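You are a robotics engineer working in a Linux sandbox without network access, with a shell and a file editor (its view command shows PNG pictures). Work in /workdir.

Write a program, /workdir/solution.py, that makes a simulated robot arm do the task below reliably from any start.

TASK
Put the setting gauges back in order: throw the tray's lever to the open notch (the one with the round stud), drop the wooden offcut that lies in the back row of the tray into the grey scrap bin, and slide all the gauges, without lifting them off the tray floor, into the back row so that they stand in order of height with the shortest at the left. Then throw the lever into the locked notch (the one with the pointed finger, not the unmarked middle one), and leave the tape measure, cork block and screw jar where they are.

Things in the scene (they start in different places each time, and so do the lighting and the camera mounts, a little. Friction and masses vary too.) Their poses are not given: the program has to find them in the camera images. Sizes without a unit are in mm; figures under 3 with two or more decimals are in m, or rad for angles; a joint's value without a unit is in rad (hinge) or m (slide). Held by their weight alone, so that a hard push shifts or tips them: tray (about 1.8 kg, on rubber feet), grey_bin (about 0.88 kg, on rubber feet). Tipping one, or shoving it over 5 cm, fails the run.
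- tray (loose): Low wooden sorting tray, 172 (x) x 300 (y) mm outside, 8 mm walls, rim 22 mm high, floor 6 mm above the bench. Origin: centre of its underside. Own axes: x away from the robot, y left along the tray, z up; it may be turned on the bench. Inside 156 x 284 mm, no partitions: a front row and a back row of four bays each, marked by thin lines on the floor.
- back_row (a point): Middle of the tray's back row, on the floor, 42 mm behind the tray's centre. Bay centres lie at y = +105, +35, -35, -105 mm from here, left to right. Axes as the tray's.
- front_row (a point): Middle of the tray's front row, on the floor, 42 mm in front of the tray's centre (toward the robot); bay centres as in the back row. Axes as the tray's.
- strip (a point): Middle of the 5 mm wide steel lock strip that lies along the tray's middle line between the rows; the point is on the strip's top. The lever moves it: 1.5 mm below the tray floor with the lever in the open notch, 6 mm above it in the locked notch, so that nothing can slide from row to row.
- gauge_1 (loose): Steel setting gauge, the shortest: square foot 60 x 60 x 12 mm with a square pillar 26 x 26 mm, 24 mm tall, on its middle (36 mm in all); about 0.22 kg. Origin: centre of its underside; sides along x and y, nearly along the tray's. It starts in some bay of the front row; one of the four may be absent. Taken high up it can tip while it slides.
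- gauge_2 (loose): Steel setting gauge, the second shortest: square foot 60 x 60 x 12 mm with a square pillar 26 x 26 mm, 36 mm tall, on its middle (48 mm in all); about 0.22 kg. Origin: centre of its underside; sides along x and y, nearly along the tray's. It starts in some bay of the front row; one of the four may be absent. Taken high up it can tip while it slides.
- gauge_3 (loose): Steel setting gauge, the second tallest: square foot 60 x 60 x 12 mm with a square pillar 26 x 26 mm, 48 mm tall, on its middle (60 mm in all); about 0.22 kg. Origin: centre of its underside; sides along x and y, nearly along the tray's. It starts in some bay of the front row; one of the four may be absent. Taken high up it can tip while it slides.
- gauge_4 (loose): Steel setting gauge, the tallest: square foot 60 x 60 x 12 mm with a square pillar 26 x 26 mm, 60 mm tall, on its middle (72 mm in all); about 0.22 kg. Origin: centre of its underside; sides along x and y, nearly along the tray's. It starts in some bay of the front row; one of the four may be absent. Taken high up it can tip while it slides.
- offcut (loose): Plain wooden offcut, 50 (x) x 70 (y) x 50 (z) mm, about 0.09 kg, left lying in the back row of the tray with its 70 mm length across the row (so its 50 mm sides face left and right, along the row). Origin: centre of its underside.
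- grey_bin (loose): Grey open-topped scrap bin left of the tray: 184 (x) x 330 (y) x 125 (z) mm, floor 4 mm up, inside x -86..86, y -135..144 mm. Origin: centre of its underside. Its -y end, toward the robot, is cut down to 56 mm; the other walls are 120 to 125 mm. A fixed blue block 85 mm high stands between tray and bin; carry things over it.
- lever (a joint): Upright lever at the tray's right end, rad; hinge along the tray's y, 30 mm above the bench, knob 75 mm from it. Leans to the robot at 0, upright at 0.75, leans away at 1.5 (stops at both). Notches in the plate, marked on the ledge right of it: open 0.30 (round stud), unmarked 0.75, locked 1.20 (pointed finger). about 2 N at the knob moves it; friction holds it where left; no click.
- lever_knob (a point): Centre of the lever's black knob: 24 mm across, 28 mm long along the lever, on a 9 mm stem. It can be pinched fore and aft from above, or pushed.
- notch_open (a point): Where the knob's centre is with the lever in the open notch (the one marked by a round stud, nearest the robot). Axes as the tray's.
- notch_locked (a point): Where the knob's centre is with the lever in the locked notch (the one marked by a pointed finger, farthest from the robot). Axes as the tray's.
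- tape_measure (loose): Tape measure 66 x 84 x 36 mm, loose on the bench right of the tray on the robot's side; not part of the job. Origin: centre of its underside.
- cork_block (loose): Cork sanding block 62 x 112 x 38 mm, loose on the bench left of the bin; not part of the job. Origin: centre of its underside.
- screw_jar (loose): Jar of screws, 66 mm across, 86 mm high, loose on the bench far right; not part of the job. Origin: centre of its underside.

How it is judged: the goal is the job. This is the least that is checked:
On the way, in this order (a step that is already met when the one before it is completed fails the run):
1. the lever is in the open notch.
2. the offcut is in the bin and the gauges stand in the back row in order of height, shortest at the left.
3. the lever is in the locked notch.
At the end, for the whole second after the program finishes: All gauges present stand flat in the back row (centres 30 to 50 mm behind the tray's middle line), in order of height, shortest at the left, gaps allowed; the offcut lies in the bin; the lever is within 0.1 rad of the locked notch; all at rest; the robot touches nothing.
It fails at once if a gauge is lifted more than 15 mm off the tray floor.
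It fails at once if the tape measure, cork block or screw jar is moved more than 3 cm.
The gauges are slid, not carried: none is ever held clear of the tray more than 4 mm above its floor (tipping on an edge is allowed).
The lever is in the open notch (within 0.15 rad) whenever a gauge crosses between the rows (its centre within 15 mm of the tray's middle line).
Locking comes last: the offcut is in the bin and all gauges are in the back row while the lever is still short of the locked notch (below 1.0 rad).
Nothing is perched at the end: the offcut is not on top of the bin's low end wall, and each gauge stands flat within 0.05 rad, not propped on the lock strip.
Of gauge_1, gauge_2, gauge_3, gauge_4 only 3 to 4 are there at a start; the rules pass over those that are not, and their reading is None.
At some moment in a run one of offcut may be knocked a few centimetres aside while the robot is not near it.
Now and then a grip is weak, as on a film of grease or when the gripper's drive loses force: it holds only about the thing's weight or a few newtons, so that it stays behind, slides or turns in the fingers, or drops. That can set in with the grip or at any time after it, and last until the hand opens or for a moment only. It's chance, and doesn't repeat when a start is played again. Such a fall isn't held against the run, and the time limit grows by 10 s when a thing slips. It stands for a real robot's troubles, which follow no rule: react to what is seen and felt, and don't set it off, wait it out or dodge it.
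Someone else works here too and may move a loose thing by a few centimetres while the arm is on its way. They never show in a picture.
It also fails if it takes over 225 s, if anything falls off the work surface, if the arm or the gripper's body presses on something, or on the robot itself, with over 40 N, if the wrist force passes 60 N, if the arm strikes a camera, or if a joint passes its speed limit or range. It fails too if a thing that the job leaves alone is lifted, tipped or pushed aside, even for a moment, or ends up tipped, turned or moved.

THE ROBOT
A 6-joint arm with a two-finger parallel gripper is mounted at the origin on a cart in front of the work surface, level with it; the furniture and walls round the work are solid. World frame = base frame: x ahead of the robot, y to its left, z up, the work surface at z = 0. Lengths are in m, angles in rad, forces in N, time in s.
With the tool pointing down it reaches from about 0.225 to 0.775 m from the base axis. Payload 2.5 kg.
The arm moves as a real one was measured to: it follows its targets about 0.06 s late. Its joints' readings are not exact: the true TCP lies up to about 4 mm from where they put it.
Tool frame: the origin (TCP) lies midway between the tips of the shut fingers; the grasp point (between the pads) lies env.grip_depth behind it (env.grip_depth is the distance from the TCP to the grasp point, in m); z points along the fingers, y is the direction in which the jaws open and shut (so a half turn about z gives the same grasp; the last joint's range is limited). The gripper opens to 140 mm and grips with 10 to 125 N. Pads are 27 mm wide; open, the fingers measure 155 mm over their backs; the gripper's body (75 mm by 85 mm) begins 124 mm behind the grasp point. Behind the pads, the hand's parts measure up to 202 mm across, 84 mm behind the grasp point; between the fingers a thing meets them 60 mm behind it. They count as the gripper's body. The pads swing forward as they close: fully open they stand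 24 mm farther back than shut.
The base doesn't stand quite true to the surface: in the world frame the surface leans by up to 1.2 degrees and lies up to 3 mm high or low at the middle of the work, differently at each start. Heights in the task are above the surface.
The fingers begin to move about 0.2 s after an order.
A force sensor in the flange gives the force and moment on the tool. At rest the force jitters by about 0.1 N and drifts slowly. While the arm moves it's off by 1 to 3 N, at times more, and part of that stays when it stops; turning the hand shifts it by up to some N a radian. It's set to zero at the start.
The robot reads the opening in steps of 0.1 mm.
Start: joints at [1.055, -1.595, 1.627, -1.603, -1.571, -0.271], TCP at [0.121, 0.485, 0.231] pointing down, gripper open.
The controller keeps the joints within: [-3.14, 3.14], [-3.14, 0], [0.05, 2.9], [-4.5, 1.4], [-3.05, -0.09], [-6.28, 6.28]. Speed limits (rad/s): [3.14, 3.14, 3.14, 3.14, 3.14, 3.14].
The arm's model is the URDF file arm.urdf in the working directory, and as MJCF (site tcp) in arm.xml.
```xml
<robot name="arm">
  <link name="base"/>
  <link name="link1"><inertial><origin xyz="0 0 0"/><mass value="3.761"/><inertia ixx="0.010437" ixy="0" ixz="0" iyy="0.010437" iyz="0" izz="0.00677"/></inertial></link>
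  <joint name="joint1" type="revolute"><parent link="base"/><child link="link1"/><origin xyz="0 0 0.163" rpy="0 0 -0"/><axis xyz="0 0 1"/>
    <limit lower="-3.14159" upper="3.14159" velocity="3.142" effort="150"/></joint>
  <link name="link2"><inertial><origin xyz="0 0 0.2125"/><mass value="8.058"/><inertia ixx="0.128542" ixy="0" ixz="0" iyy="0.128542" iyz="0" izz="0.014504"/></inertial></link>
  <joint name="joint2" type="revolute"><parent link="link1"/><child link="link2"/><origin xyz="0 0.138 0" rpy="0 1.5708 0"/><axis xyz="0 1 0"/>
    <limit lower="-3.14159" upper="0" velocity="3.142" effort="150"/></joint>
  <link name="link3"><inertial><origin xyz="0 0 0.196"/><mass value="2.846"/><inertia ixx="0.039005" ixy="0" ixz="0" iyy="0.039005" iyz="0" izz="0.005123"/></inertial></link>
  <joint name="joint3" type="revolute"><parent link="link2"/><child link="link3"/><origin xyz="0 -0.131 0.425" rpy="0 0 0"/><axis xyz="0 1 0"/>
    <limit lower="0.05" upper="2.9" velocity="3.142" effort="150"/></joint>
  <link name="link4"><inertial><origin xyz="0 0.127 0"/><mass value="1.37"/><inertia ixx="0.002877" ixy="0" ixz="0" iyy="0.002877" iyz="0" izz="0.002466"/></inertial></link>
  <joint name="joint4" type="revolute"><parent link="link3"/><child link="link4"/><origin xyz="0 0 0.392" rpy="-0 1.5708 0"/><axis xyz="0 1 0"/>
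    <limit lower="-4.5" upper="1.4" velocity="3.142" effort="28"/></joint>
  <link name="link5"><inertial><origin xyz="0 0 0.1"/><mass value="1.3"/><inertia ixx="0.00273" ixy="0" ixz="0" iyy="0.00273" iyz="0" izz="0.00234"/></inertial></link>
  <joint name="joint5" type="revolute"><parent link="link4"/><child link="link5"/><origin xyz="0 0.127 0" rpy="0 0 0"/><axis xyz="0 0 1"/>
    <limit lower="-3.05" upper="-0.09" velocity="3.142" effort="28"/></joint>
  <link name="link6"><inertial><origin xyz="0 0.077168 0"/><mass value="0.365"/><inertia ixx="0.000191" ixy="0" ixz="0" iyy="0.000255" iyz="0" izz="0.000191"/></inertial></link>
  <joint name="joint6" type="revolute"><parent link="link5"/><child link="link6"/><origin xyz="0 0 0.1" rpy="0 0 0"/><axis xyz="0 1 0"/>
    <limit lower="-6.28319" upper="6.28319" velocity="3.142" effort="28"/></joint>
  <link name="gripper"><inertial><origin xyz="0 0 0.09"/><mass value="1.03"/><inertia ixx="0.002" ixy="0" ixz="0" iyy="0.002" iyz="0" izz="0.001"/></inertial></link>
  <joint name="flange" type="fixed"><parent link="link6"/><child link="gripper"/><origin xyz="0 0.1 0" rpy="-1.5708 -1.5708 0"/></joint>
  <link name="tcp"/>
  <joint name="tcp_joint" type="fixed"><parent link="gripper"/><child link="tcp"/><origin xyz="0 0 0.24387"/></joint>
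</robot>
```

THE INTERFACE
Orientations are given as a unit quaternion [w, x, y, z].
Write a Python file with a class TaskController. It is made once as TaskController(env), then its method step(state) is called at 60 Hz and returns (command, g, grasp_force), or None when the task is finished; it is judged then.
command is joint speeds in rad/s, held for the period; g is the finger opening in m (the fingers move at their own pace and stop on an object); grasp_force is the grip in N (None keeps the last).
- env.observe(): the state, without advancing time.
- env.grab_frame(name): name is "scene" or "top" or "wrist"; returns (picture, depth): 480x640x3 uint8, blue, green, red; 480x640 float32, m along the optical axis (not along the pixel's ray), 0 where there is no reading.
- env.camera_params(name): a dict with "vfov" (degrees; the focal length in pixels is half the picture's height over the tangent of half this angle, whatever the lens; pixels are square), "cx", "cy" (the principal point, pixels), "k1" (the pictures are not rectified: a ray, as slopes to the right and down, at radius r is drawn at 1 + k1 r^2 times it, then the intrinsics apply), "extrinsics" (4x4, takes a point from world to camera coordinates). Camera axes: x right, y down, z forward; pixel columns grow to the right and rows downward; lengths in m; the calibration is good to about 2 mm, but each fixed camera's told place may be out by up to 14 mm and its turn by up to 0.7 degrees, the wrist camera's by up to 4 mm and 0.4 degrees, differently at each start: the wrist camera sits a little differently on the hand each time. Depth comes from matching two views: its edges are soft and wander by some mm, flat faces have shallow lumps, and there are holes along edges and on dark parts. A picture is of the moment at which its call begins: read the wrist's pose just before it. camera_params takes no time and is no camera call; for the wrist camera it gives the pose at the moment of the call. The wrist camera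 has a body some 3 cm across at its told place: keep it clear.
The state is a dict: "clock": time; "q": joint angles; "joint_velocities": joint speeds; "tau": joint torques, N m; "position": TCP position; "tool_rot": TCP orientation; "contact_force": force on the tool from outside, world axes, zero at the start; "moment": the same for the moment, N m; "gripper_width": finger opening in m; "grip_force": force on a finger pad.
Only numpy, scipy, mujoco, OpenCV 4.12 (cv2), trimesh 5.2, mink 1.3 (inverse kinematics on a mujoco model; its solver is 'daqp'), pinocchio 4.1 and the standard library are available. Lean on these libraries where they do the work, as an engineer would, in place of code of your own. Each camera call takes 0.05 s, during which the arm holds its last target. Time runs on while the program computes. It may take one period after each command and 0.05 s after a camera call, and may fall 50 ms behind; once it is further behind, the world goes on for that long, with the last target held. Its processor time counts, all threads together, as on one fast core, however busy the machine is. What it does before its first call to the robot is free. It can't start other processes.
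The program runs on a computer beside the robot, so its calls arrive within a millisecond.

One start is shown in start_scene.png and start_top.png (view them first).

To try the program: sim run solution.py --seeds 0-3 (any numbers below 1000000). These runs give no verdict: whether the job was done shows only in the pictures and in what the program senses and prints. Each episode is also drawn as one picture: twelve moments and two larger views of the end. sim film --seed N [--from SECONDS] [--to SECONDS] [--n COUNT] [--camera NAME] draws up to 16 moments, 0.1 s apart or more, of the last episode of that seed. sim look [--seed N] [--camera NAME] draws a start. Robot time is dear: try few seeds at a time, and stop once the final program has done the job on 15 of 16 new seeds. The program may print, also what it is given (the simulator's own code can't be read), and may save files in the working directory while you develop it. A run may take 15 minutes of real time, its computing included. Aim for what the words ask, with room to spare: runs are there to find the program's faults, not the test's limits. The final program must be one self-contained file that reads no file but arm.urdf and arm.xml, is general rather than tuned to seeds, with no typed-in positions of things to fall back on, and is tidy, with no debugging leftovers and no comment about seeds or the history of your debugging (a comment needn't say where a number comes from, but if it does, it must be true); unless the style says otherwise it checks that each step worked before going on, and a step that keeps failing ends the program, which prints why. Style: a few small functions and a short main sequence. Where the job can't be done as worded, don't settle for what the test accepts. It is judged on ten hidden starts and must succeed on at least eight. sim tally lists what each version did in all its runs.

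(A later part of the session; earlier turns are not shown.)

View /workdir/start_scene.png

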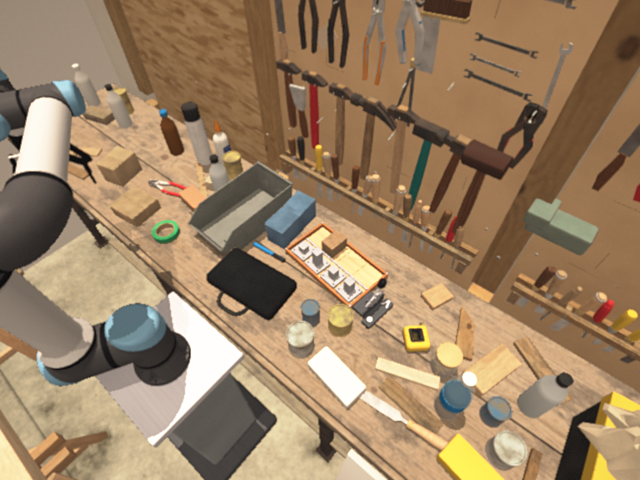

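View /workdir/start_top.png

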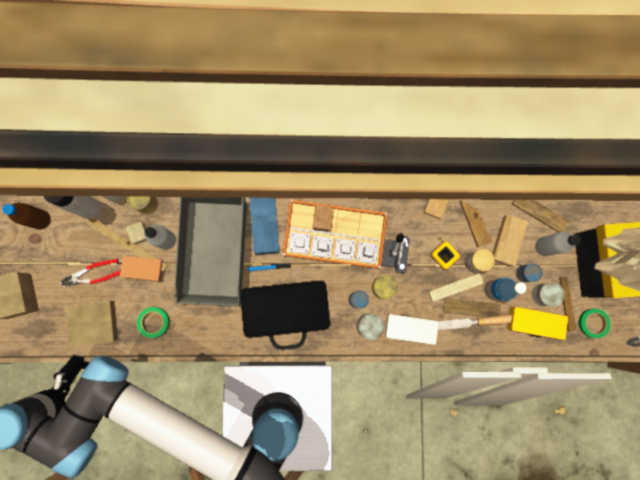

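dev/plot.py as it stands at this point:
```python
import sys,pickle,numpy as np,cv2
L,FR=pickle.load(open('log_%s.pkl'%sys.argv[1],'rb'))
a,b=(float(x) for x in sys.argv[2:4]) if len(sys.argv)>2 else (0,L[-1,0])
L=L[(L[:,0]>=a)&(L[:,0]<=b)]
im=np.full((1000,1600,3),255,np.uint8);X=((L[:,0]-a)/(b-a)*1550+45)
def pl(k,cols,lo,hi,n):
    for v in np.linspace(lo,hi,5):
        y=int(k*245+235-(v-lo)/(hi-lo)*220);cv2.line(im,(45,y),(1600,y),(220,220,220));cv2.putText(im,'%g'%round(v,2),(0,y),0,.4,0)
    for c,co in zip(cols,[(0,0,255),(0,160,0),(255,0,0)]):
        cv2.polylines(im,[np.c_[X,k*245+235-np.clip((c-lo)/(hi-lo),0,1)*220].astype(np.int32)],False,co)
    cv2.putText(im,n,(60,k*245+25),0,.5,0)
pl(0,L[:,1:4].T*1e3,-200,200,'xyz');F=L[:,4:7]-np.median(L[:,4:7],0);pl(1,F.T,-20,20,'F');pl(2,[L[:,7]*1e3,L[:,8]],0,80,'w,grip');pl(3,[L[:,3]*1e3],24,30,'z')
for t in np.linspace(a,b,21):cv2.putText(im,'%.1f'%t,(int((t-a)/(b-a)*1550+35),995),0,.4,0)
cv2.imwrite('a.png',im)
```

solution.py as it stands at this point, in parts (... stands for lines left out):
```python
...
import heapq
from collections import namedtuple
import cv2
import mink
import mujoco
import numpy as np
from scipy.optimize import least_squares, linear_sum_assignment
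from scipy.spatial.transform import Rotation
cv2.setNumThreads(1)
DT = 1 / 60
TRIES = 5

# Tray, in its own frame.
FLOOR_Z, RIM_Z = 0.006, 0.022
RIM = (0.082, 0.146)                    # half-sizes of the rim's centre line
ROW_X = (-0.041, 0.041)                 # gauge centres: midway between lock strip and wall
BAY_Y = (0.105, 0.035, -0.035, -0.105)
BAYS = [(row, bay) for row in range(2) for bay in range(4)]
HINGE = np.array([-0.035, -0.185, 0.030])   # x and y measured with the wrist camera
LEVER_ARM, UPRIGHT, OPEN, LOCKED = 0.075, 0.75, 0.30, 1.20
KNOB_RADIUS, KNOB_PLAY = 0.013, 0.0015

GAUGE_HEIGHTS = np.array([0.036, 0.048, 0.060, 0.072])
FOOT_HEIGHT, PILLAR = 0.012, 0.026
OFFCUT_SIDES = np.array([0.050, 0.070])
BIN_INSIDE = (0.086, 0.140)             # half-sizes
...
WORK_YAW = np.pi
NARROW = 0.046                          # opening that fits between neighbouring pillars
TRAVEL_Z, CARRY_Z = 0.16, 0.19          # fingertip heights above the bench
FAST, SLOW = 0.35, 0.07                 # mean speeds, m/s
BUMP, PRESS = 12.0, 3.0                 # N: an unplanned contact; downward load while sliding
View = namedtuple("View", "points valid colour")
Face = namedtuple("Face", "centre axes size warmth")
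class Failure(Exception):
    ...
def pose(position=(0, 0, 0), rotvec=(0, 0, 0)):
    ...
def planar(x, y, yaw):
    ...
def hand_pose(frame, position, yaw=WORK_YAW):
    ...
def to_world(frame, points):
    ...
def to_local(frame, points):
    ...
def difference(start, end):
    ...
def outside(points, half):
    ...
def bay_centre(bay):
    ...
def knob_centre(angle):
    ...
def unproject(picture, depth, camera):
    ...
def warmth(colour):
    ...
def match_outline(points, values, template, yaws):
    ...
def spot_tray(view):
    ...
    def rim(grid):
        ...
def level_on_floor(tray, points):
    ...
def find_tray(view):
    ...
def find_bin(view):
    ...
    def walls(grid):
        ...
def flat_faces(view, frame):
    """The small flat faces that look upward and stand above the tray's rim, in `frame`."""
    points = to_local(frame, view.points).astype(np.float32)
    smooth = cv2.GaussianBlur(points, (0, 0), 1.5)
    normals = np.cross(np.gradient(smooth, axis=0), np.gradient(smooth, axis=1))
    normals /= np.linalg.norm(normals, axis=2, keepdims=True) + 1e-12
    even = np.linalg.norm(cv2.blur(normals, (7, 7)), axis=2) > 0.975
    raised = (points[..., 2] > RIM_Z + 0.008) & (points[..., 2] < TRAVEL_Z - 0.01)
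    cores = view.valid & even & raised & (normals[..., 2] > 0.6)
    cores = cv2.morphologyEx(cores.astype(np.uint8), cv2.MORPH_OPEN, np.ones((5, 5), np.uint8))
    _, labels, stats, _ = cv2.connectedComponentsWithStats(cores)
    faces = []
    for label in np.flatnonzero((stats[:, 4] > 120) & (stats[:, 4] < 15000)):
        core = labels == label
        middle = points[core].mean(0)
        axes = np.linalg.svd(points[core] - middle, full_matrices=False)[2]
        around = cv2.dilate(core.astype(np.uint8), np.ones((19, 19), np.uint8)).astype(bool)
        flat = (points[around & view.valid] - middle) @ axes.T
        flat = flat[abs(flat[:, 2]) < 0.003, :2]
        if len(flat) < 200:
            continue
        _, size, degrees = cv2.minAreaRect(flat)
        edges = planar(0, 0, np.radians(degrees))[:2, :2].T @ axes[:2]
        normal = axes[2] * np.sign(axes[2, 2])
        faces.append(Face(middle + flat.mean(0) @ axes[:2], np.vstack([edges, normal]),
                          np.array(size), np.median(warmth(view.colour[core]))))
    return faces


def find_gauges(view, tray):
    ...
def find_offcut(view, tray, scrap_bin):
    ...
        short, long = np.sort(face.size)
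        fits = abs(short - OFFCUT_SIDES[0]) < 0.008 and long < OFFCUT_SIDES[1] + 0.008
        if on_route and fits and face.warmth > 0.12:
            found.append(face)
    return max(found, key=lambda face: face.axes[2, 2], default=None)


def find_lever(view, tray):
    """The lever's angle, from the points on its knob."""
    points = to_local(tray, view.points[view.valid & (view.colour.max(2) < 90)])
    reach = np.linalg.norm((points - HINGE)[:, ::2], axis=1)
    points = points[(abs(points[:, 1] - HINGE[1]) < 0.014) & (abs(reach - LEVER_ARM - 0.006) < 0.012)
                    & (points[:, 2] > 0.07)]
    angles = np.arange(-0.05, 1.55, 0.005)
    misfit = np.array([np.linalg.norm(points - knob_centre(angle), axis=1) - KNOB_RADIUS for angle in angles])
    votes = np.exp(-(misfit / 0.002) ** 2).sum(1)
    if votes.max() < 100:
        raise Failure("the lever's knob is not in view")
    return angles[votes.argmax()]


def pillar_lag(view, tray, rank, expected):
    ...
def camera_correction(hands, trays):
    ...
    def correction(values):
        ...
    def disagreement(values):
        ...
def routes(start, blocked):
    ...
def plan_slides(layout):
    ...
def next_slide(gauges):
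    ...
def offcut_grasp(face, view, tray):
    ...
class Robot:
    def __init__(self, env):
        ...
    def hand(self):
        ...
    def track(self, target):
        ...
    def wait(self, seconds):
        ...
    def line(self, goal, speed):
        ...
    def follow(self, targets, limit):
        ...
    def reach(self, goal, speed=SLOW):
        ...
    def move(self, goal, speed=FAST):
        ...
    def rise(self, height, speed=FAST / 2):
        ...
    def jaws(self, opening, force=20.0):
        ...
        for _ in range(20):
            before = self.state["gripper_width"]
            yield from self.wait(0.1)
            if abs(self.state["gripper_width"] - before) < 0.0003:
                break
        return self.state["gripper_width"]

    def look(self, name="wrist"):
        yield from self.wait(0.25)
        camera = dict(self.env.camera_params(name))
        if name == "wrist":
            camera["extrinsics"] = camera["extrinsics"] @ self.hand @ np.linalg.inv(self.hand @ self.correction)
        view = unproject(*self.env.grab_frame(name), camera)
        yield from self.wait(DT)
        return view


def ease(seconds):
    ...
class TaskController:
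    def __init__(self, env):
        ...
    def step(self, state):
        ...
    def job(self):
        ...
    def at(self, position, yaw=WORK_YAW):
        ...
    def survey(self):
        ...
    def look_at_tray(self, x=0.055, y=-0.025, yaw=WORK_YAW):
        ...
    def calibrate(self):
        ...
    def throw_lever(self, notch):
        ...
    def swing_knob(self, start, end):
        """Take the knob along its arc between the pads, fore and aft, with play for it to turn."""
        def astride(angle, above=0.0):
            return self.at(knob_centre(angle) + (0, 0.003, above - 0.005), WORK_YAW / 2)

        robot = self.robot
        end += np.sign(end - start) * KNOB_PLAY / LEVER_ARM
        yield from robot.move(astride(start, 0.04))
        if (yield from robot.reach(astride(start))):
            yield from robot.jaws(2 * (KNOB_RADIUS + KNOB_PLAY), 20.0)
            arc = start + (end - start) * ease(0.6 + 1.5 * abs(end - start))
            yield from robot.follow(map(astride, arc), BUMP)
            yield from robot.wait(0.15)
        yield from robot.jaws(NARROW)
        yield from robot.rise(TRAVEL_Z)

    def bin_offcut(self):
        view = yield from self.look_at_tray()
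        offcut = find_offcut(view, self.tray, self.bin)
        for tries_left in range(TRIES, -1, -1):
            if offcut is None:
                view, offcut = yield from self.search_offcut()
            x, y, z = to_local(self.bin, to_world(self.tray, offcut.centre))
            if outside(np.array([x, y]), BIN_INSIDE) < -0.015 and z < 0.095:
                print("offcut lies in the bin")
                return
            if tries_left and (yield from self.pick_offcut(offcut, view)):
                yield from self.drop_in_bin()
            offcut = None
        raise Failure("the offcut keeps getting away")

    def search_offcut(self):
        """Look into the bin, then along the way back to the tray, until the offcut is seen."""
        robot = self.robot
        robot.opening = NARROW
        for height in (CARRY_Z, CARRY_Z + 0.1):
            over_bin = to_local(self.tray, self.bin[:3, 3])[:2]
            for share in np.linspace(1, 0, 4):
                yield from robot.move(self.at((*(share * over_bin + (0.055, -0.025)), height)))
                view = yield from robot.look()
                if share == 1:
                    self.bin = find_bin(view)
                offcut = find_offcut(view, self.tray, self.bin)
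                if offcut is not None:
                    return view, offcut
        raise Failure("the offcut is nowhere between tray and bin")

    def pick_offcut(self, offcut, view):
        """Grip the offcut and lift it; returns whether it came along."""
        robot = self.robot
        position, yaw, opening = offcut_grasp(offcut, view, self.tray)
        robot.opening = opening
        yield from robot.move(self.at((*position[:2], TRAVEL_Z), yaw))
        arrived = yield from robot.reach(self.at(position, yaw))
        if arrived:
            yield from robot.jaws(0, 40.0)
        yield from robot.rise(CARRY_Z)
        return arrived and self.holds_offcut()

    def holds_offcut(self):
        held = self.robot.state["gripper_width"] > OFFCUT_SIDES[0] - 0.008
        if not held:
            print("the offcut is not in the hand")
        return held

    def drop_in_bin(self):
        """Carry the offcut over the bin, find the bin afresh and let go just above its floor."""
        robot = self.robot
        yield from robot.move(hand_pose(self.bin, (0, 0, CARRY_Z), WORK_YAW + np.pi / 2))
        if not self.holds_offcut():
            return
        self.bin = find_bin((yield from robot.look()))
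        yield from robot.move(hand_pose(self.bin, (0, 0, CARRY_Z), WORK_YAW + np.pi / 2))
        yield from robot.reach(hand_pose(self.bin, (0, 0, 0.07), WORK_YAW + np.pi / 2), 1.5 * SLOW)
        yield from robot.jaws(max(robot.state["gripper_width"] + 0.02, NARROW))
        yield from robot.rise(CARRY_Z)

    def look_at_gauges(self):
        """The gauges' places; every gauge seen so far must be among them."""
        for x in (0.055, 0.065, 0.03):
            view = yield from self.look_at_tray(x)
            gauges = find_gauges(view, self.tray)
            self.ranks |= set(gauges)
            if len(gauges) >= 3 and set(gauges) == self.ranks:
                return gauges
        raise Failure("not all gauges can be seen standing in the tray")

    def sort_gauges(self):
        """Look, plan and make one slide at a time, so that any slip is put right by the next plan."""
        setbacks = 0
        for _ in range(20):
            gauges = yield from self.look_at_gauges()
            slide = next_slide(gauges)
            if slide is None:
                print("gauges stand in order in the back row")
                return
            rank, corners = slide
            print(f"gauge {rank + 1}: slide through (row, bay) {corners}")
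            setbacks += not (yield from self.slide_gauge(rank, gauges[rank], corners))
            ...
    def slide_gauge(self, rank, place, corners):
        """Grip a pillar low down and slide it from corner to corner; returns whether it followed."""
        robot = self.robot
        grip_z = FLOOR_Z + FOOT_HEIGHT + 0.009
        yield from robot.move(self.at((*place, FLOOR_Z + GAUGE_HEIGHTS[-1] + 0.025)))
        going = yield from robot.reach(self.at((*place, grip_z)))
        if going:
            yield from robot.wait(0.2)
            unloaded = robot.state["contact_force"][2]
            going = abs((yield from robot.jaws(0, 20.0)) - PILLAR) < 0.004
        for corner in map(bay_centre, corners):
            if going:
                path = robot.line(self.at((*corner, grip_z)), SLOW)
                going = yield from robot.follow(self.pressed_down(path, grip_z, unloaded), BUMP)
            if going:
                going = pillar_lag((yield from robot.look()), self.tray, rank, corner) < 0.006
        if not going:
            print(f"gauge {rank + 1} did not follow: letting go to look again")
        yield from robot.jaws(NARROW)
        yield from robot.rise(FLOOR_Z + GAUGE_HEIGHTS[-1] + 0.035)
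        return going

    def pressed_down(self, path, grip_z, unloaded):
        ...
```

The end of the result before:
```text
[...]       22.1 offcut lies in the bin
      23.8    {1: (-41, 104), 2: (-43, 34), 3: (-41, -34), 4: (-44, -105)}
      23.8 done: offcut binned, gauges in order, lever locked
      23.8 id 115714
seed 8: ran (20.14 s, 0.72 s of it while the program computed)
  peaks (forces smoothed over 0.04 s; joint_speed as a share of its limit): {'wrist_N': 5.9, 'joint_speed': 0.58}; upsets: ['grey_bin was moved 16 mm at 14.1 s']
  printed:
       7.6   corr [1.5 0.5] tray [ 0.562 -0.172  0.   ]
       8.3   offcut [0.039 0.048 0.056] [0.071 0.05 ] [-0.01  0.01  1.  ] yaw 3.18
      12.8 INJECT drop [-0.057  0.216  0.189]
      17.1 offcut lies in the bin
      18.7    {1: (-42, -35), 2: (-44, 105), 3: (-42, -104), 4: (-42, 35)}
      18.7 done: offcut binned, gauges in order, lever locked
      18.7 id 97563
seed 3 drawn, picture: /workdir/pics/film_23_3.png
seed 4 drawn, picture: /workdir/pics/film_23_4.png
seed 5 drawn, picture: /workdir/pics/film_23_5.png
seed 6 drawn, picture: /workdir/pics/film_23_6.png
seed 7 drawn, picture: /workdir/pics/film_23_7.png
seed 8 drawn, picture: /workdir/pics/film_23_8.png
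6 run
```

```bash
cd /workdir/dev; cat > fr.py <<'E'
import pickle,cv2,numpy as np,sys
out=[]
for a in sys.argv[1:]:
    i,t=a.split(':');L,FR=pickle.load(open('log_%s.pkl'%i,'rb'))
    f=min(FR,key=lambda f:abs(f[3]-float(t)));im=f[0].copy();cv2.putText(im,'%s %.1f'%(i,f[3]),(5,20),0,.6,(0,255,255),2);out.append(cv2.resize(im,(533,400)))
while len(out)%3: out.append(out[0]*0)
cv2.imwrite('a.png',np.vstack([np.hstack(out[i:i+3]) for i in range(0,len(out),3)]))
E
python fr.py 100727:23.5 100727:28.5 100727:32.7 100727:42.6 126217:14.2 126217:18 126217:25 115714:14 97563:17
```

View /workdir/dev/a.png

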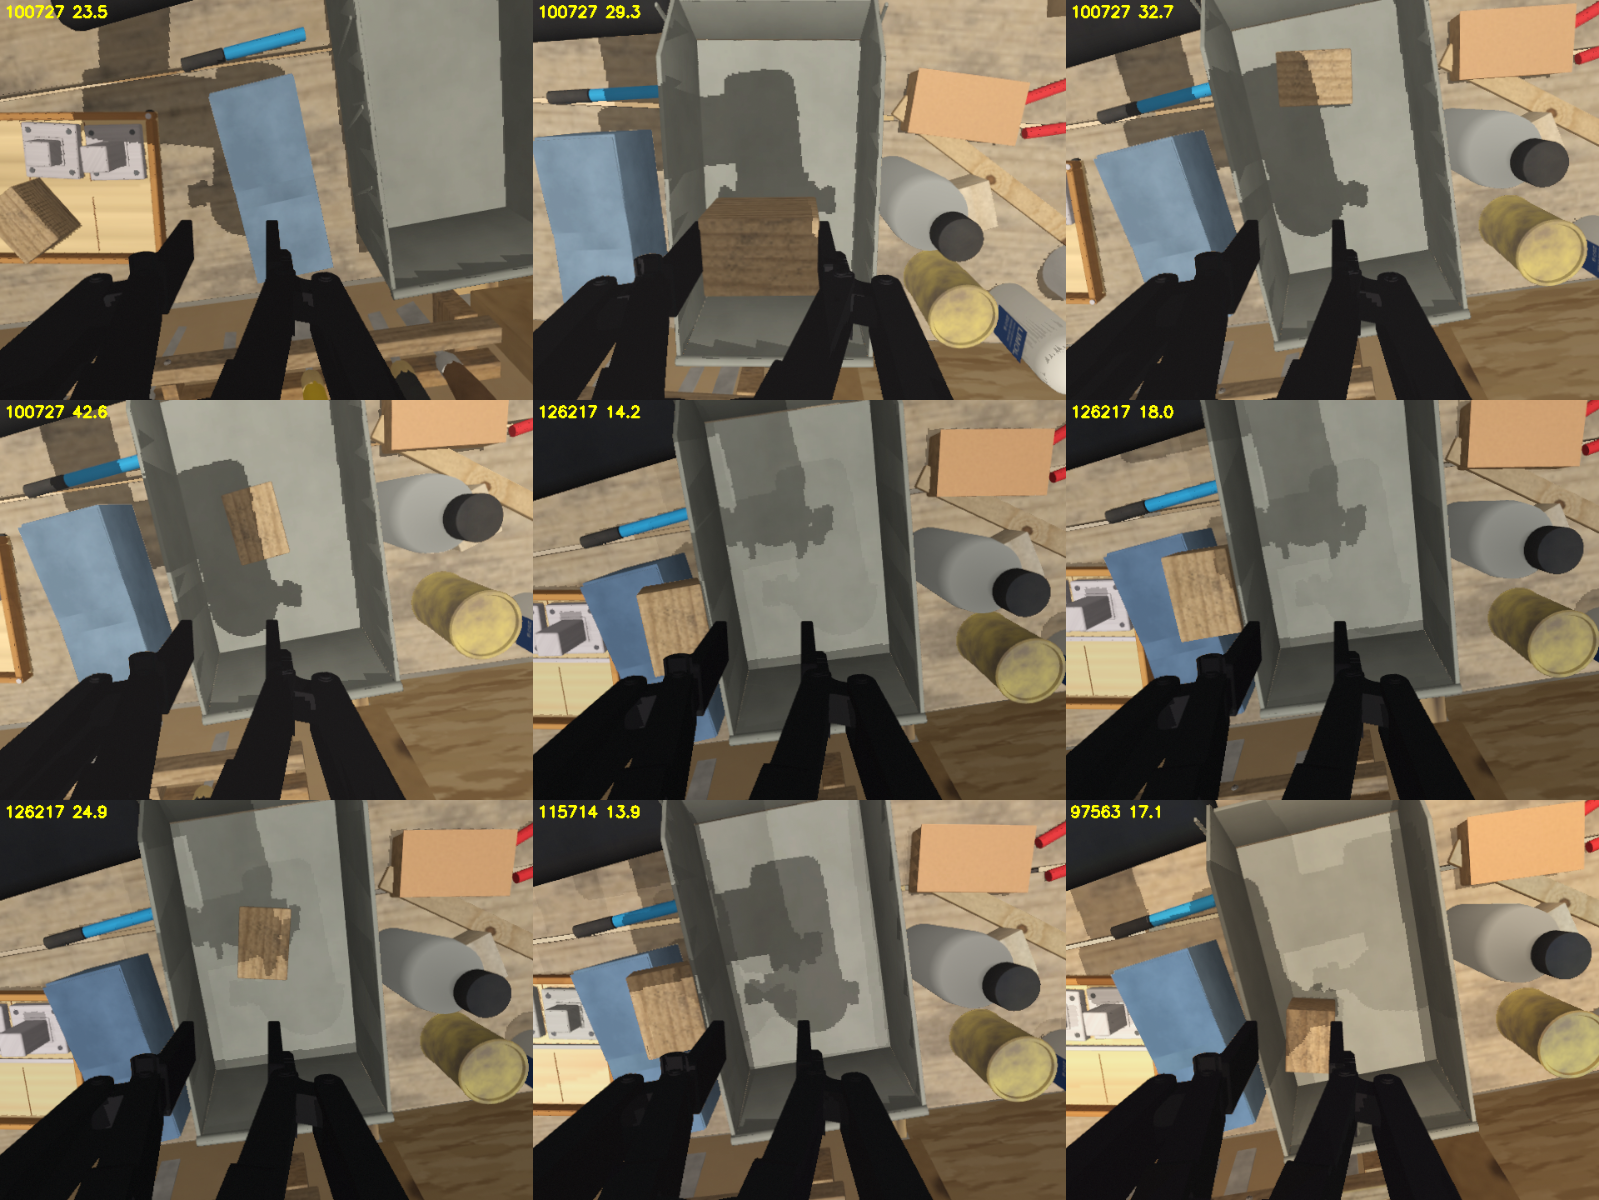

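```bash
cd /workdir; python - <<'E'
s=open('solution.py').read()
a=s.index('    def bin_offcut');b=s.index('    def look_at_gauges')
s=s[:a]+'''    def bin_offcut(self):
        """Pick and drop until the offcut is seen in the bin, wherever it falls on the way."""
        view = yield from self.look_at_tray()
        offcut = find_offcut(view, self.tray, self.bin)
        for tries_left in range(TRIES, -1, -1):
            if offcut is None:
                view, offcut = yield from self.search_offcut()
            if lies_in(self.bin, to_world(self.tray, offcut.centre)):
                print("offcut lies in the bin")
                return
            if tries_left and (yield from self.pick_offcut(offcut, view)):
                yield from self.drop_in_bin()
            offcut = None
        raise Failure("the offcut keeps getting away")

    def in_bin(self, height):
        """The hand over the middle of the bin, camera toward the bin's low end."""
        return hand_pose(self.bin, (0, 0, height), WORK_YAW + np.pi / 2)

    def look_at_bin(self):
        yield from self.robot.move(self.in_bin(CARRY_Z), FAST / 2)
        view = yield from self.robot.look()
        self.bin = find_bin(view)
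        return view

    def look_at_place(self, place, height):
        """Look down on a world point, going no nearer the wall than for a look at the tray."""
        x = min(place[0] - self.tray[0, 3], 0) + self.tray[0, 3] + 0.06
        yield from self.robot.move(hand_pose(np.eye(4), (x, place[1] - 0.025, height)))
        return (yield from self.robot.look())

    def search_offcut(self):
        """Look into the bin, then along the way back to the tray; returns a clear view and the offcut."""
        self.robot.opening = NARROW
        view = yield from self.look_at_bin()
        offcut = find_offcut(view, self.tray, self.bin)
        if offcut is not None and lies_in(self.bin, to_world(self.tray, offcut.centre)):
            return view, offcut
        for height in (CARRY_Z, CARRY_Z + 0.1):
            for place in np.linspace(self.bin[:3, 3], self.tray[:3, 3], 4):
                offcut = find_offcut((yield from self.look_at_place(place, height)), self.tray, self.bin)
                if offcut is not None:
                    view = yield from self.look_at_place(to_world(self.tray, offcut.centre), height + 0.03)
                    return view, find_offcut(view, self.tray, self.bin) or offcut
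        raise Failure("the offcut is nowhere between tray and bin")

    def pick_offcut(self, offcut, view):
        """Grip the offcut and lift it; returns whether it came along."""
        robot = self.robot
        position, yaw, opening = offcut_grasp(offcut, view, self.tray)
        robot.opening = opening
        yield from robot.move(self.at((*position[:2], CARRY_Z), yaw))
        arrived = yield from robot.reach(self.at(position, yaw))
        if arrived:
            yield from robot.jaws(0, 40.0)
        yield from robot.rise(CARRY_Z)
        return arrived and self.holds_offcut()

    def holds_offcut(self):
        held = self.robot.state["gripper_width"] > OFFCUT_SIDES[0] - 0.008
        if not held:
            print("the offcut is not in the hand")
        return held

    def drop_in_bin(self):
        """Carry the offcut past the gauges, find the bin afresh and let go just above its floor."""
        robot = self.robot
        x, y, _ = to_local(self.tray, robot.hand[:3, 3])
        if y < BAY_Y[0]:
            yield from robot.move(self.at((x, BAY_Y[0], CARRY_Z)), FAST / 2)
        yield from self.look_at_bin()
        if self.holds_offcut():
            yield from robot.move(self.in_bin(CARRY_Z))
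            yield from robot.reach(self.in_bin(0.07), 1.5 * SLOW)
            yield from robot.jaws(max(robot.state["gripper_width"] + 0.02, NARROW))
            yield from robot.rise(CARRY_Z)

'''+s[b:]
s=s.replace("x = min(place[0] - self.tray[0, 3], 0) + self.tray[0, 3] + 0.06","x = min(place[0], self.tray[0, 3]) + 0.06")
s=s.replace("(points[..., 2] < TRAVEL_Z - 0.01)","(points[..., 2] < CARRY_Z - 0.02)")
s=s.replace('''def find_lever(''','''def lies_in(scrap_bin, top):
    """Whether a thing whose top is at this world point is down inside the bin."""
    top = to_local(scrap_bin, top)
    return outside(top, BIN_INSIDE) < -0.01 and top[2] < 0.095


def find_lever(''')
s=s.replace("def in_bin(","def over_bin(").replace("self.in_bin(","self.over_bin(")
open('solution.py','w').write(s)
E
cat >> dev/patch.py <<'E'
_fb=find_bin
def find_bin(v):
    r=_fb(v);print('  bin',r[:2,3].round(3),'%.2f'%np.arctan2(r[1,0],r[0,0]));return r
E
sed -i 's/^WHERE=.*/WHERE={100727:.0,83663:.19,88334:.22,126217:.26,115714:.15,77428:.07}/; s/^GAUGE=.*/GAUGE=set()/' dev/fault.py
cat solution.py dev/patch.py dev/fault.py > dev/dbg.py; sim run dev/dbg.py --seeds 2-7
```

```text
seed 2: ran (42.45 s, 0.75 s of it while the program computed)
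  peaks (forces smoothed over 0.04 s; joint_speed as a share of its limit): {'wrist_N': 6.73, 'joint_speed': 0.58}; upsets: ['grey_bin was moved 19 mm at 15.7 s', 'offcut knocked at 40.0 s']
  printed:
       0.6   bin [0.522 0.21 ] -1.62
       8.3   corr [ 3.2 -1.3] tray [ 0.554 -0.214 -0.002]
       9.0   offcut [ 0.039 -0.078  0.056] [0.05  0.072] [-0. -0.  1.] yaw 3.13
      13.6 INJECT drop [ 0.038 -0.028  0.193]
      16.5   bin [0.518 0.194] -1.62
      16.5 the offcut is not in the hand
      17.0   bin [0.522 0.194] -1.62
      20.2   offcut [0.039 0.072 0.056] [0.049 0.071] [ 0.   -0.01  1.  ] yaw 3.11
      24.2 the offcut is not in the hand
      26.6   bin [0.518 0.194] -1.62
      29.7   offcut [0.038 0.073 0.056] [0.053 0.07 ] [-0.   -0.01  1.  ] yaw 3.11
      36.2   bin [0.518 0.194] -1.62
      39.3   bin [0.518 0.198] -1.57
      39.3 offcut lies in the bin
      41.0    {1: (-43, 35), 2: (-41, -34), 3: (-43, -104), 4: (-43, 105)}
      41.0 done: offcut binned, gauges in order, lever locked
      41.0 id 77428
seed 3: ran (33.43 s, 0.67 s of it while the program computed)
  peaks (forces smoothed over 0.04 s; joint_speed as a share of its limit): {'wrist_N': 5.25, 'joint_speed': 0.59}; upsets: ['grey_bin was moved 25 mm at 14.0 s', 'offcut knocked at 31.2 s']
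  printed:
       0.6   bin [0.518 0.182] -1.52
       7.8   corr [ 0.1 -0.2] tray [ 0.557 -0.235  0.   ]
       8.4   offcut [0.039 0.016 0.056] [0.049 0.071] [ 0. -0.  1.] yaw 3.14
      12.2 INJECT drop [0.04  0.017 0.103]
      15.4   bin [0.502 0.214] -1.52
      15.4 the offcut is not in the hand
      16.1   bin [0.502 0.214] -1.52
      20.2   offcut [0.029 0.023 0.057] [0.069 0.05 ] [ 0.04 -0.    1.  ] yaw 3.08
      27.1   bin [0.502 0.214] -1.52
      30.2   bin [0.502 0.214] -1.52
      30.2 offcut lies in the bin
      32.0    {1: (-43, 34), 2: (-41, -103), 3: (-42, 104)}
      32.0 done: offcut binned, gauges in order, lever locked
      32.0 id 100727
seed 4: ran (32.03 s, 0.8 s of it while the program computed)
  peaks (forces smoothed over 0.04 s; joint_speed as a share of its limit): {'wrist_N': 4.75, 'joint_speed': 0.58}
  printed:
       0.6   bin [0.522 0.21 ] -1.57
       8.4   corr [-0.5 -0.1] tray [ 0.574 -0.21   0.   ]
       9.0   offcut [0.039 0.086 0.056] [0.051 0.07 ] [-0.  0.  1.] yaw 3.17
      13.6 INJECT drop [0.037 0.091 0.19 ]
      15.9   bin [0.53  0.202] -1.52
      15.9 the offcut is not in the hand
      16.5   bin [0.53  0.202] -1.57
      19.6   offcut [0.035 0.108 0.056] [0.05  0.071] [ 0.02 -0.01  1.  ] yaw 2.97
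      25.8   bin [0.53  0.202] -1.57
      28.9   bin [0.53  0.206] -1.52
      28.9 offcut lies in the bin
      30.6    {1: (-43, 34), 2: (-41, 104), 3: (-40, -104), 4: (-42, -34)}
      30.6 done: offcut binned, gauges in order, lever locked
      30.6 id 83663
seed 5: ran (41.31 s, 0.81 s of it while the program computed)
  peaks (forces smoothed over 0.04 s; joint_speed as a share of its limit): {'wrist_N': 8.03, 'joint_speed': 0.59}; upsets: ['offcut knocked at 18.3 s']
  printed:
       0.6   bin [0.538 0.198] -1.57
       7.7   corr [-2.6 -1.5] tray [ 0.575 -0.209 -0.003]
       8.3   offcut [0.038 0.042 0.056] [0.072 0.049] [-0.01  0.    1.  ] yaw 3.14
      12.6 the offcut is not in the hand
      15.1   bin [0.53  0.198] -1.52
      18.3   offcut [0.038 0.043 0.056] [0.069 0.049] [0.   0.01 1.  ] yaw 3.11
      23.1 INJECT drop [0.031 0.121 0.189]
      25.0   bin [0.53  0.194] -1.57
      25.0 the offcut is not in the hand
      25.6   bin [0.53  0.198] -1.52
      28.5   offcut [-0.019  0.19   0.048] [0.069 0.049] [-0.01  0.01  1.  ] yaw 1.75
      35.0   bin [0.53  0.194] -1.57
      38.2   bin [0.53  0.198] -1.52
      38.2 offcut lies in the bin
      39.9    {1: (-42, 34), 2: (-43, -34), 3: (-42, 104)}
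      39.9 done: offcut binned, gauges in order, lever locked
      39.9 id 88334
seed 6: ran (27.72 s, 0.72 s of it while the program computed)
  peaks (forces smoothed over 0.04 s; joint_speed as a share of its limit): {'wrist_N': 7.16, 'joint_speed': 0.58}; upsets: ['offcut knocked at 6.9 s']
  printed:
       0.6   bin [0.478 0.206] -1.57
       7.7   corr [ 0.9 -1.5] tray [ 0.572 -0.179  0.006]
       8.3   offcut [0.036 0.106 0.056] [0.053 0.07 ] [-0.01  0.    1.  ] yaw 3.15
      13.3 INJECT drop [-0.006  0.162  0.183]
      14.9   bin [0.474 0.206] -1.57
      14.9 the offcut is not in the hand
      15.5   bin [0.478 0.206] -1.57
      17.5   offcut [-0.048  0.226  0.133] [0.07 0.05] [-0.  0.  1.] yaw 3.07
      21.5   bin [0.474 0.206] -1.57
      24.6   bin [0.474 0.206] -1.57
      24.6 offcut lies in the bin
      26.3    {1: (-43, -34), 2: (-42, 35), 3: (-43, 104), 4: (-42, -103)}
      26.3 done: offcut binned, gauges in order, lever locked
      26.3 id 126217
seed 7: ran (31.39 s, 0.62 s of it while the program computed)
  peaks (forces smoothed over 0.04 s; joint_speed as a share of its limit): {'wrist_N': 5.4, 'joint_speed': 0.59}; upsets: ['offcut knocked at 13.6 s']
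  printed:
       0.6   bin [0.486 0.21 ] -1.52
       7.6   corr [0.7 0.7] tray [ 0.569 -0.174  0.003]
       8.2   offcut [0.039 0.002 0.056] [0.07 0.05] [-0.01  0.    1.  ] yaw 3.13
      12.7 INJECT drop [0.039 0.051 0.188]
      15.1   bin [0.478 0.206] -1.52
      15.1 the offcut is not in the hand
      15.7   bin [0.478 0.206] -1.52
      18.8   offcut [0.037 0.075 0.055] [0.07  0.049] [-0.01  0.01  1.  ] yaw 3.15
      25.1   bin [0.478 0.206] -1.52
      28.3   bin [0.478 0.206] -1.52
      28.3 offcut lies in the bin
      30.0    {1: (-41, 104), 2: (-43, 35), 3: (-41, -34), 4: (-44, -104)}
      30.0 done: offcut binned, gauges in order, lever locked
      30.0 id 115714
seed 2 drawn, picture: /workdir/pics/film_29_2.png
seed 3 drawn, picture: /workdir/pics/film_29_3.png
seed 4 drawn, picture: /workdir/pics/film_29_4.png
seed 5 drawn, picture: /workdir/pics/film_29_5.png
seed 6 drawn, picture: /workdir/pics/film_29_6.png
seed 7 drawn, picture: /workdir/pics/film_29_7.png
6 run
```

```bash
cd /workdir/dev; python plot.py 77428 20 26; mv a.png b.png; python plot.py 88334 9 15; python -c "
import cv2,numpy as np
cv2.imwrite('a.png',np.vstack([cv2.imread('b.png')[:750],cv2.imread('a.png')[:750]]))"
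```

View /workdir/dev/a.png

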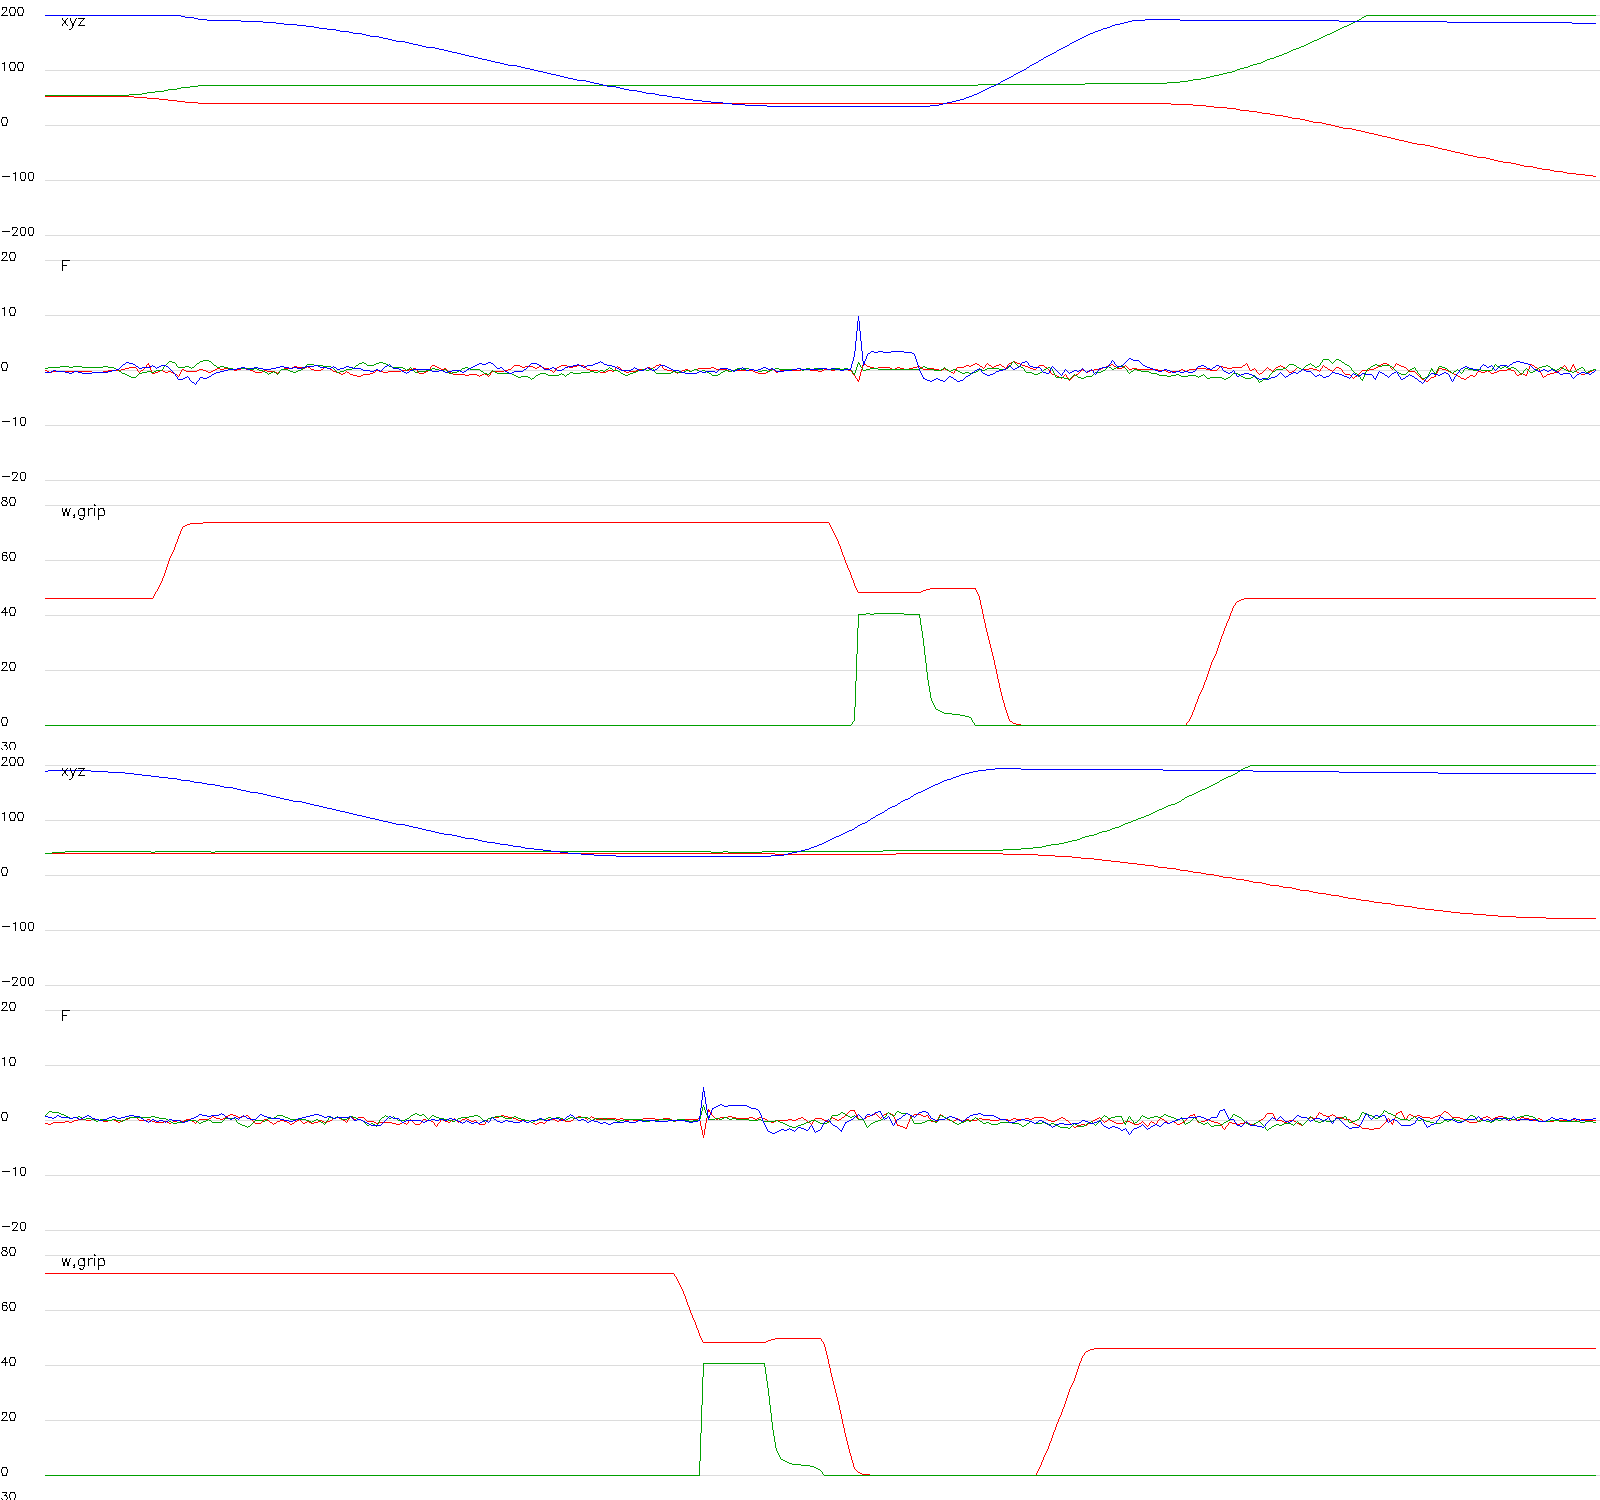

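```bash
cd /workdir; python - <<'E'
s=open('solution.py').read()
s=s.replace('''    def look(self, name="wrist"):
''','''    def let_go(self, opening=NARROW):
        """Open the fingers and make sure of it, so that nothing comes along when the hand rises."""
        for _ in range(TRIES):
            if (yield from self.jaws(opening)) > opening - 0.008:
                return
        raise Failure("the fingers do not open")

    def look(self, name="wrist"):
''')
s=s.replace("yield from robot.jaws(NARROW)","yield from robot.let_go()")
s=s.replace('robot.jaws(max(robot.state["gripper_width"] + 0.02, NARROW))','robot.let_go(robot.state["gripper_width"] + 0.02)')
s=s.replace("# gauge centres: midway between lock strip and wall","# gauge centres, clear of both lock strip and wall")
s=s.replace("KNOB_PLAY), 20.0)","KNOB_PLAY))").replace("robot.jaws(0, 20.0)","robot.jaws(0)")
open('solution.py','w').write(s)
E
cat > dev/marg.py <<'E'
import sys;sys.path.insert(0,'/workdir')
import solution
from solution import *
import pickle,glob
mo=solution.match_outline;sc=[]
def m2(*a):
    r=mo(*a);sc.append(r[0]);return r
solution.match_outline=m2
for g in sorted(glob.glob('dev/log_*')):
    L,FR=pickle.load(open(g,'rb'));S=[];W=[];B=[];N=[]
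    sc.clear();find_bin(unproject(*FR[0][:3]));spot_tray(unproject(*FR[0][:3]));spot_tray(unproject(*FR[1][:3]));c=np.round(sc,2)
    for f in FR[4:]:
        h=to_local(f[4],f[5][:3,3]);v=unproject(*f[:3])
        if abs(h[1]+.025)<.003 and abs(h[2]-.16)<.003:
            T=find_tray(v);N.append(len(find_gauges(v,T)))
            for x in flat_faces(v,T):
                if outside(x.centre,RIM)<-.02: (S.extend(x.size) if x.size.max()<.04 else W.append(x.warmth))
        elif h[1]>.33: 
            try: find_bin(v)
            except Failure: pass
            B.append(sc[-1])
    print(g,c,N,'pillar',np.round([min(S),max(S)],4) if S else '', 'warm',np.round(W,2),'bin',np.round(B,2))
E
python dev/marg.py; sim run solution.py --seeds 100-107
```

```text
dev/log_100727.pkl [1.34 0.13 0.13] [3, 3] pillar [0.0237 0.0267] warm [0.23] bin [1.41 1.28 1.17 1.03 1.05]
dev/log_115714.pkl [1.36 0.14 0.14] [4, 4] pillar [0.0236 0.0286] warm [0.25] bin [1.39 1.28 1.18 1.06 1.05]
dev/log_126217.pkl [1.39 0.16 0.13] [4, 4] pillar [0.0236 0.0273] warm [0.24] bin [1.38 1.32 1.2  1.08 1.07]
dev/log_77428.pkl [1.52 0.19 0.15] [4, 4, 4] pillar [0.0224 0.0271] warm [0.26 0.26] bin [1.34 1.28 1.17 1.31 1.17 1.05 1.09]
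dev/log_79828.pkl [1.41 0.16 0.16] [] pillar  warm [] bin []
dev/log_83658.pkl [1.4  0.16 0.15] [] pillar  warm [] bin []
dev/log_83663.pkl [1.17 0.14 0.14] [4, 4, 4] pillar [0.0234 0.027 ] warm [0.25 0.25] bin [1.28 1.27 1.15 1.04 1.14]
dev/log_88334.pkl [1.42 0.2  0.15] [3, 3] pillar [0.0235 0.0265] warm [0.27] bin [1.31 1.16 1.29 1.28 1.16 0.94 1.04]
dev/log_97563.pkl [1.48 0.22 0.14] [4, 4] pillar [0.0238 0.028 ] warm [0.3] bin [1.32]
seed 100: ran (57.81 s, 1.71 s of it while the program computed)
  peaks (forces smoothed over 0.04 s; joint_speed as a share of its limit): {'wrist_N': 6.65, 'joint_speed': 0.58}; upsets: ['offcut knocked at 15.5 s']
  printed:
    lever at 0.64 rad, wanted 0.30
    lever at 0.31 rad, wanted 0.30
    offcut lies in the bin
    gauge 2: slide through (row, bay) [(1, 0)]
    gauge 3: slide through (row, bay) [(1, 1)]
    gauge 4: slide through (row, bay) [(1, 2)]
    gauges stand in order in the back row
    lever at 0.31 rad, wanted 1.20
    lever at 1.19 rad, wanted 1.20
    done: offcut binned, gauges in order, lever locked
seed 101: ran (68.4 s, 1.58 s of it while the program computed)
  peaks (forces smoothed over 0.04 s; joint_speed as a share of its limit): {'wrist_N': 6.6, 'joint_speed': 0.58}; upsets: ['offcut knocked at 26.1 s']
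  printed:
    lever at 0.87 rad, wanted 0.30
    lever at 0.32 rad, wanted 0.30
    offcut lies in the bin
    gauge 1: slide through (row, bay) [(1, 0)]
    gauge 2: slide through (row, bay) [(1, 2), (1, 1)]
    gauge 3: slide through (row, bay) [(1, 3), (1, 2)]
    gauge 4: slide through (row, bay) [(0, 3), (1, 3)]
    gauges stand in order in the back row
    lever at 0.32 rad, wanted 1.20
    lever at 1.20 rad, wanted 1.20
    done: offcut binned, gauges in order, lever locked
seed 102: ran (68.67 s, 1.57 s of it while the program computed)
  peaks (forces smoothed over 0.04 s; joint_speed as a share of its limit): {'wrist_N': 6.28, 'joint_speed': 0.59}; upsets: ['grey_bin was moved 26 mm at 22.6 s', 'offcut knocked at 44.2 s']
  printed:
    lever at 1.23 rad, wanted 0.30
    lever at 0.30 rad, wanted 0.30
    offcut lies in the bin
    gauge 1: slide through (row, bay) [(1, 0)]
    gauge 2: slide through (row, bay) [(1, 3), (1, 1)]
    gauge 4: slide through (row, bay) [(1, 2), (1, 3)]
    gauge 3: slide through (row, bay) [(0, 2), (1, 2)]
    gauges stand in order in the back row
    lever at 0.30 rad, wanted 1.20
    lever at 1.21 rad, wanted 1.20
    done: offcut binned, gauges in order, lever locked
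seed 103: ran (71.69 s, 1.81 s of it while the program computed)
  peaks (forces smoothed over 0.04 s; joint_speed as a share of its limit): {'wrist_N': 5.28, 'joint_speed': 0.58}; upsets: ['grey_bin was moved 18 mm at 23.5 s', 'offcut knocked at 28.2 s']
  printed:
    lever at 0.70 rad, wanted 0.30
    lever at 0.32 rad, wanted 0.30
    offcut lies in the bin
    gauge 1: slide through (row, bay) [(1, 2), (1, 0)]
    gauge 2: slide through (row, bay) [(1, 1)]
    gauge 3: slide through (row, bay) [(1, 3), (1, 2)]
    gauge 4: slide through (row, bay) [(0, 3), (1, 3)]
    gauges stand in order in the back row
    lever at 0.33 rad, wanted 1.20
    lever at 1.21 rad, wanted 1.20
    done: offcut binned, gauges in order, lever locked
seed 104: ran (60.36 s, 1.84 s of it while the program computed)
  peaks (forces smoothed over 0.04 s; joint_speed as a share of its limit): {'wrist_N': 5.98, 'joint_speed': 0.58}; upsets: ['offcut knocked at 26.9 s']
  printed:
    lever at 0.79 rad, wanted 0.30
    lever at 0.32 rad, wanted 0.30
    offcut lies in the bin
    gauge 1: slide through (row, bay) [(1, 0)]
    gauge 3: slide through (row, bay) [(1, 3), (1, 1)]
    gauge 4: slide through (row, bay) [(1, 2)]
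    gauges stand in order in the back row
    lever at 0.32 rad, wanted 1.20
    lever at 1.20 rad, wanted 1.20
    done: offcut binned, gauges in order, lever locked
seed 105: ran (70.03 s, 1.77 s of it while the program computed)
  peaks (forces smoothed over 0.04 s; joint_speed as a share of its limit): {'wrist_N': 5.62, 'joint_speed': 0.58}; upsets: ['grey_bin was moved 29 mm at 24.6 s', 'offcut knocked at 37.9 s']
  printed:
    lever at 1.22 rad, wanted 0.30
    lever at 0.31 rad, wanted 0.30
    offcut lies in the bin
    gauge 1: slide through (row, bay) [(1, 2), (1, 0)]
    gauge 2: slide through (row, bay) [(1, 1)]
    gauge 3: slide through (row, bay) [(0, 2), (1, 2)]
    gauge 4: slide through (row, bay) [(1, 3)]
    gauges stand in order in the back row
    lever at 0.32 rad, wanted 1.20
    lever at 1.20 rad, wanted 1.20
    done: offcut binned, gauges in order, lever locked
seed 106: ran (68.08 s, 1.49 s of it while the program computed)
  peaks (forces smoothed over 0.04 s; joint_speed as a share of its limit): {'wrist_N': 6.3, 'joint_speed': 0.58}; upsets: ['offcut knocked at 42.0 s']
  printed:
    lever at 0.62 rad, wanted 0.30
    lever at 0.31 rad, wanted 0.30
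    offcut lies in the bin
    gauge 1: slide through (row, bay) [(1, 2), (1, 0)]
    gauge 4: slide through (row, bay) [(1, 1), (1, 2)]
    gauge 4 did not follow: letting go to look again
    gauge 4: slide through (row, bay) [(1, 1), (1, 2)]
    gauge 3: slide through (row, bay) [(0, 1), (1, 1)]
    gauges stand in order in the back row
    lever at 0.31 rad, wanted 1.20
    lever at 1.20 rad, wanted 1.20
    done: offcut binned, gauges in order, lever locked
seed 107: ran (65.53 s, 1.68 s of it while the program computed)
  peaks (forces smoothed over 0.04 s; joint_speed as a share of its limit): {'wrist_N': 6.75, 'joint_speed': 0.58}; upsets: ['offcut knocked at 15.1 s']
  printed:
    lever at 1.05 rad, wanted 0.30
    lever at 0.30 rad, wanted 0.30
    offcut lies in the bin
    gauge 1: slide through (row, bay) [(1, 2), (1, 0)]
    gauge 2: slide through (row, bay) [(1, 3), (1, 1)]
    gauge 4: slide through (row, bay) [(0, 2), (1, 2)]
    gauges stand in order in the back row
    lever at 0.30 rad, wanted 1.20
    lever at 1.20 rad, wanted 1.20
    done: offcut binned, gauges in order, lever locked
seed 100 drawn, picture: /workdir/pics/film_37_100.png
seed 101 drawn, picture: /workdir/pics/film_37_101.png
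seed 102 drawn, picture: /workdir/pics/film_37_102.png
seed 103 drawn, picture: /workdir/pics/film_37_103.png
seed 104 drawn, picture: /workdir/pics/film_37_104.png
seed 105 drawn, picture: /workdir/pics/film_37_105.png
seed 106 drawn, picture: /workdir/pics/film_37_106.png
seed 107 drawn, picture: /workdir/pics/film_37_107.png
8 run
```

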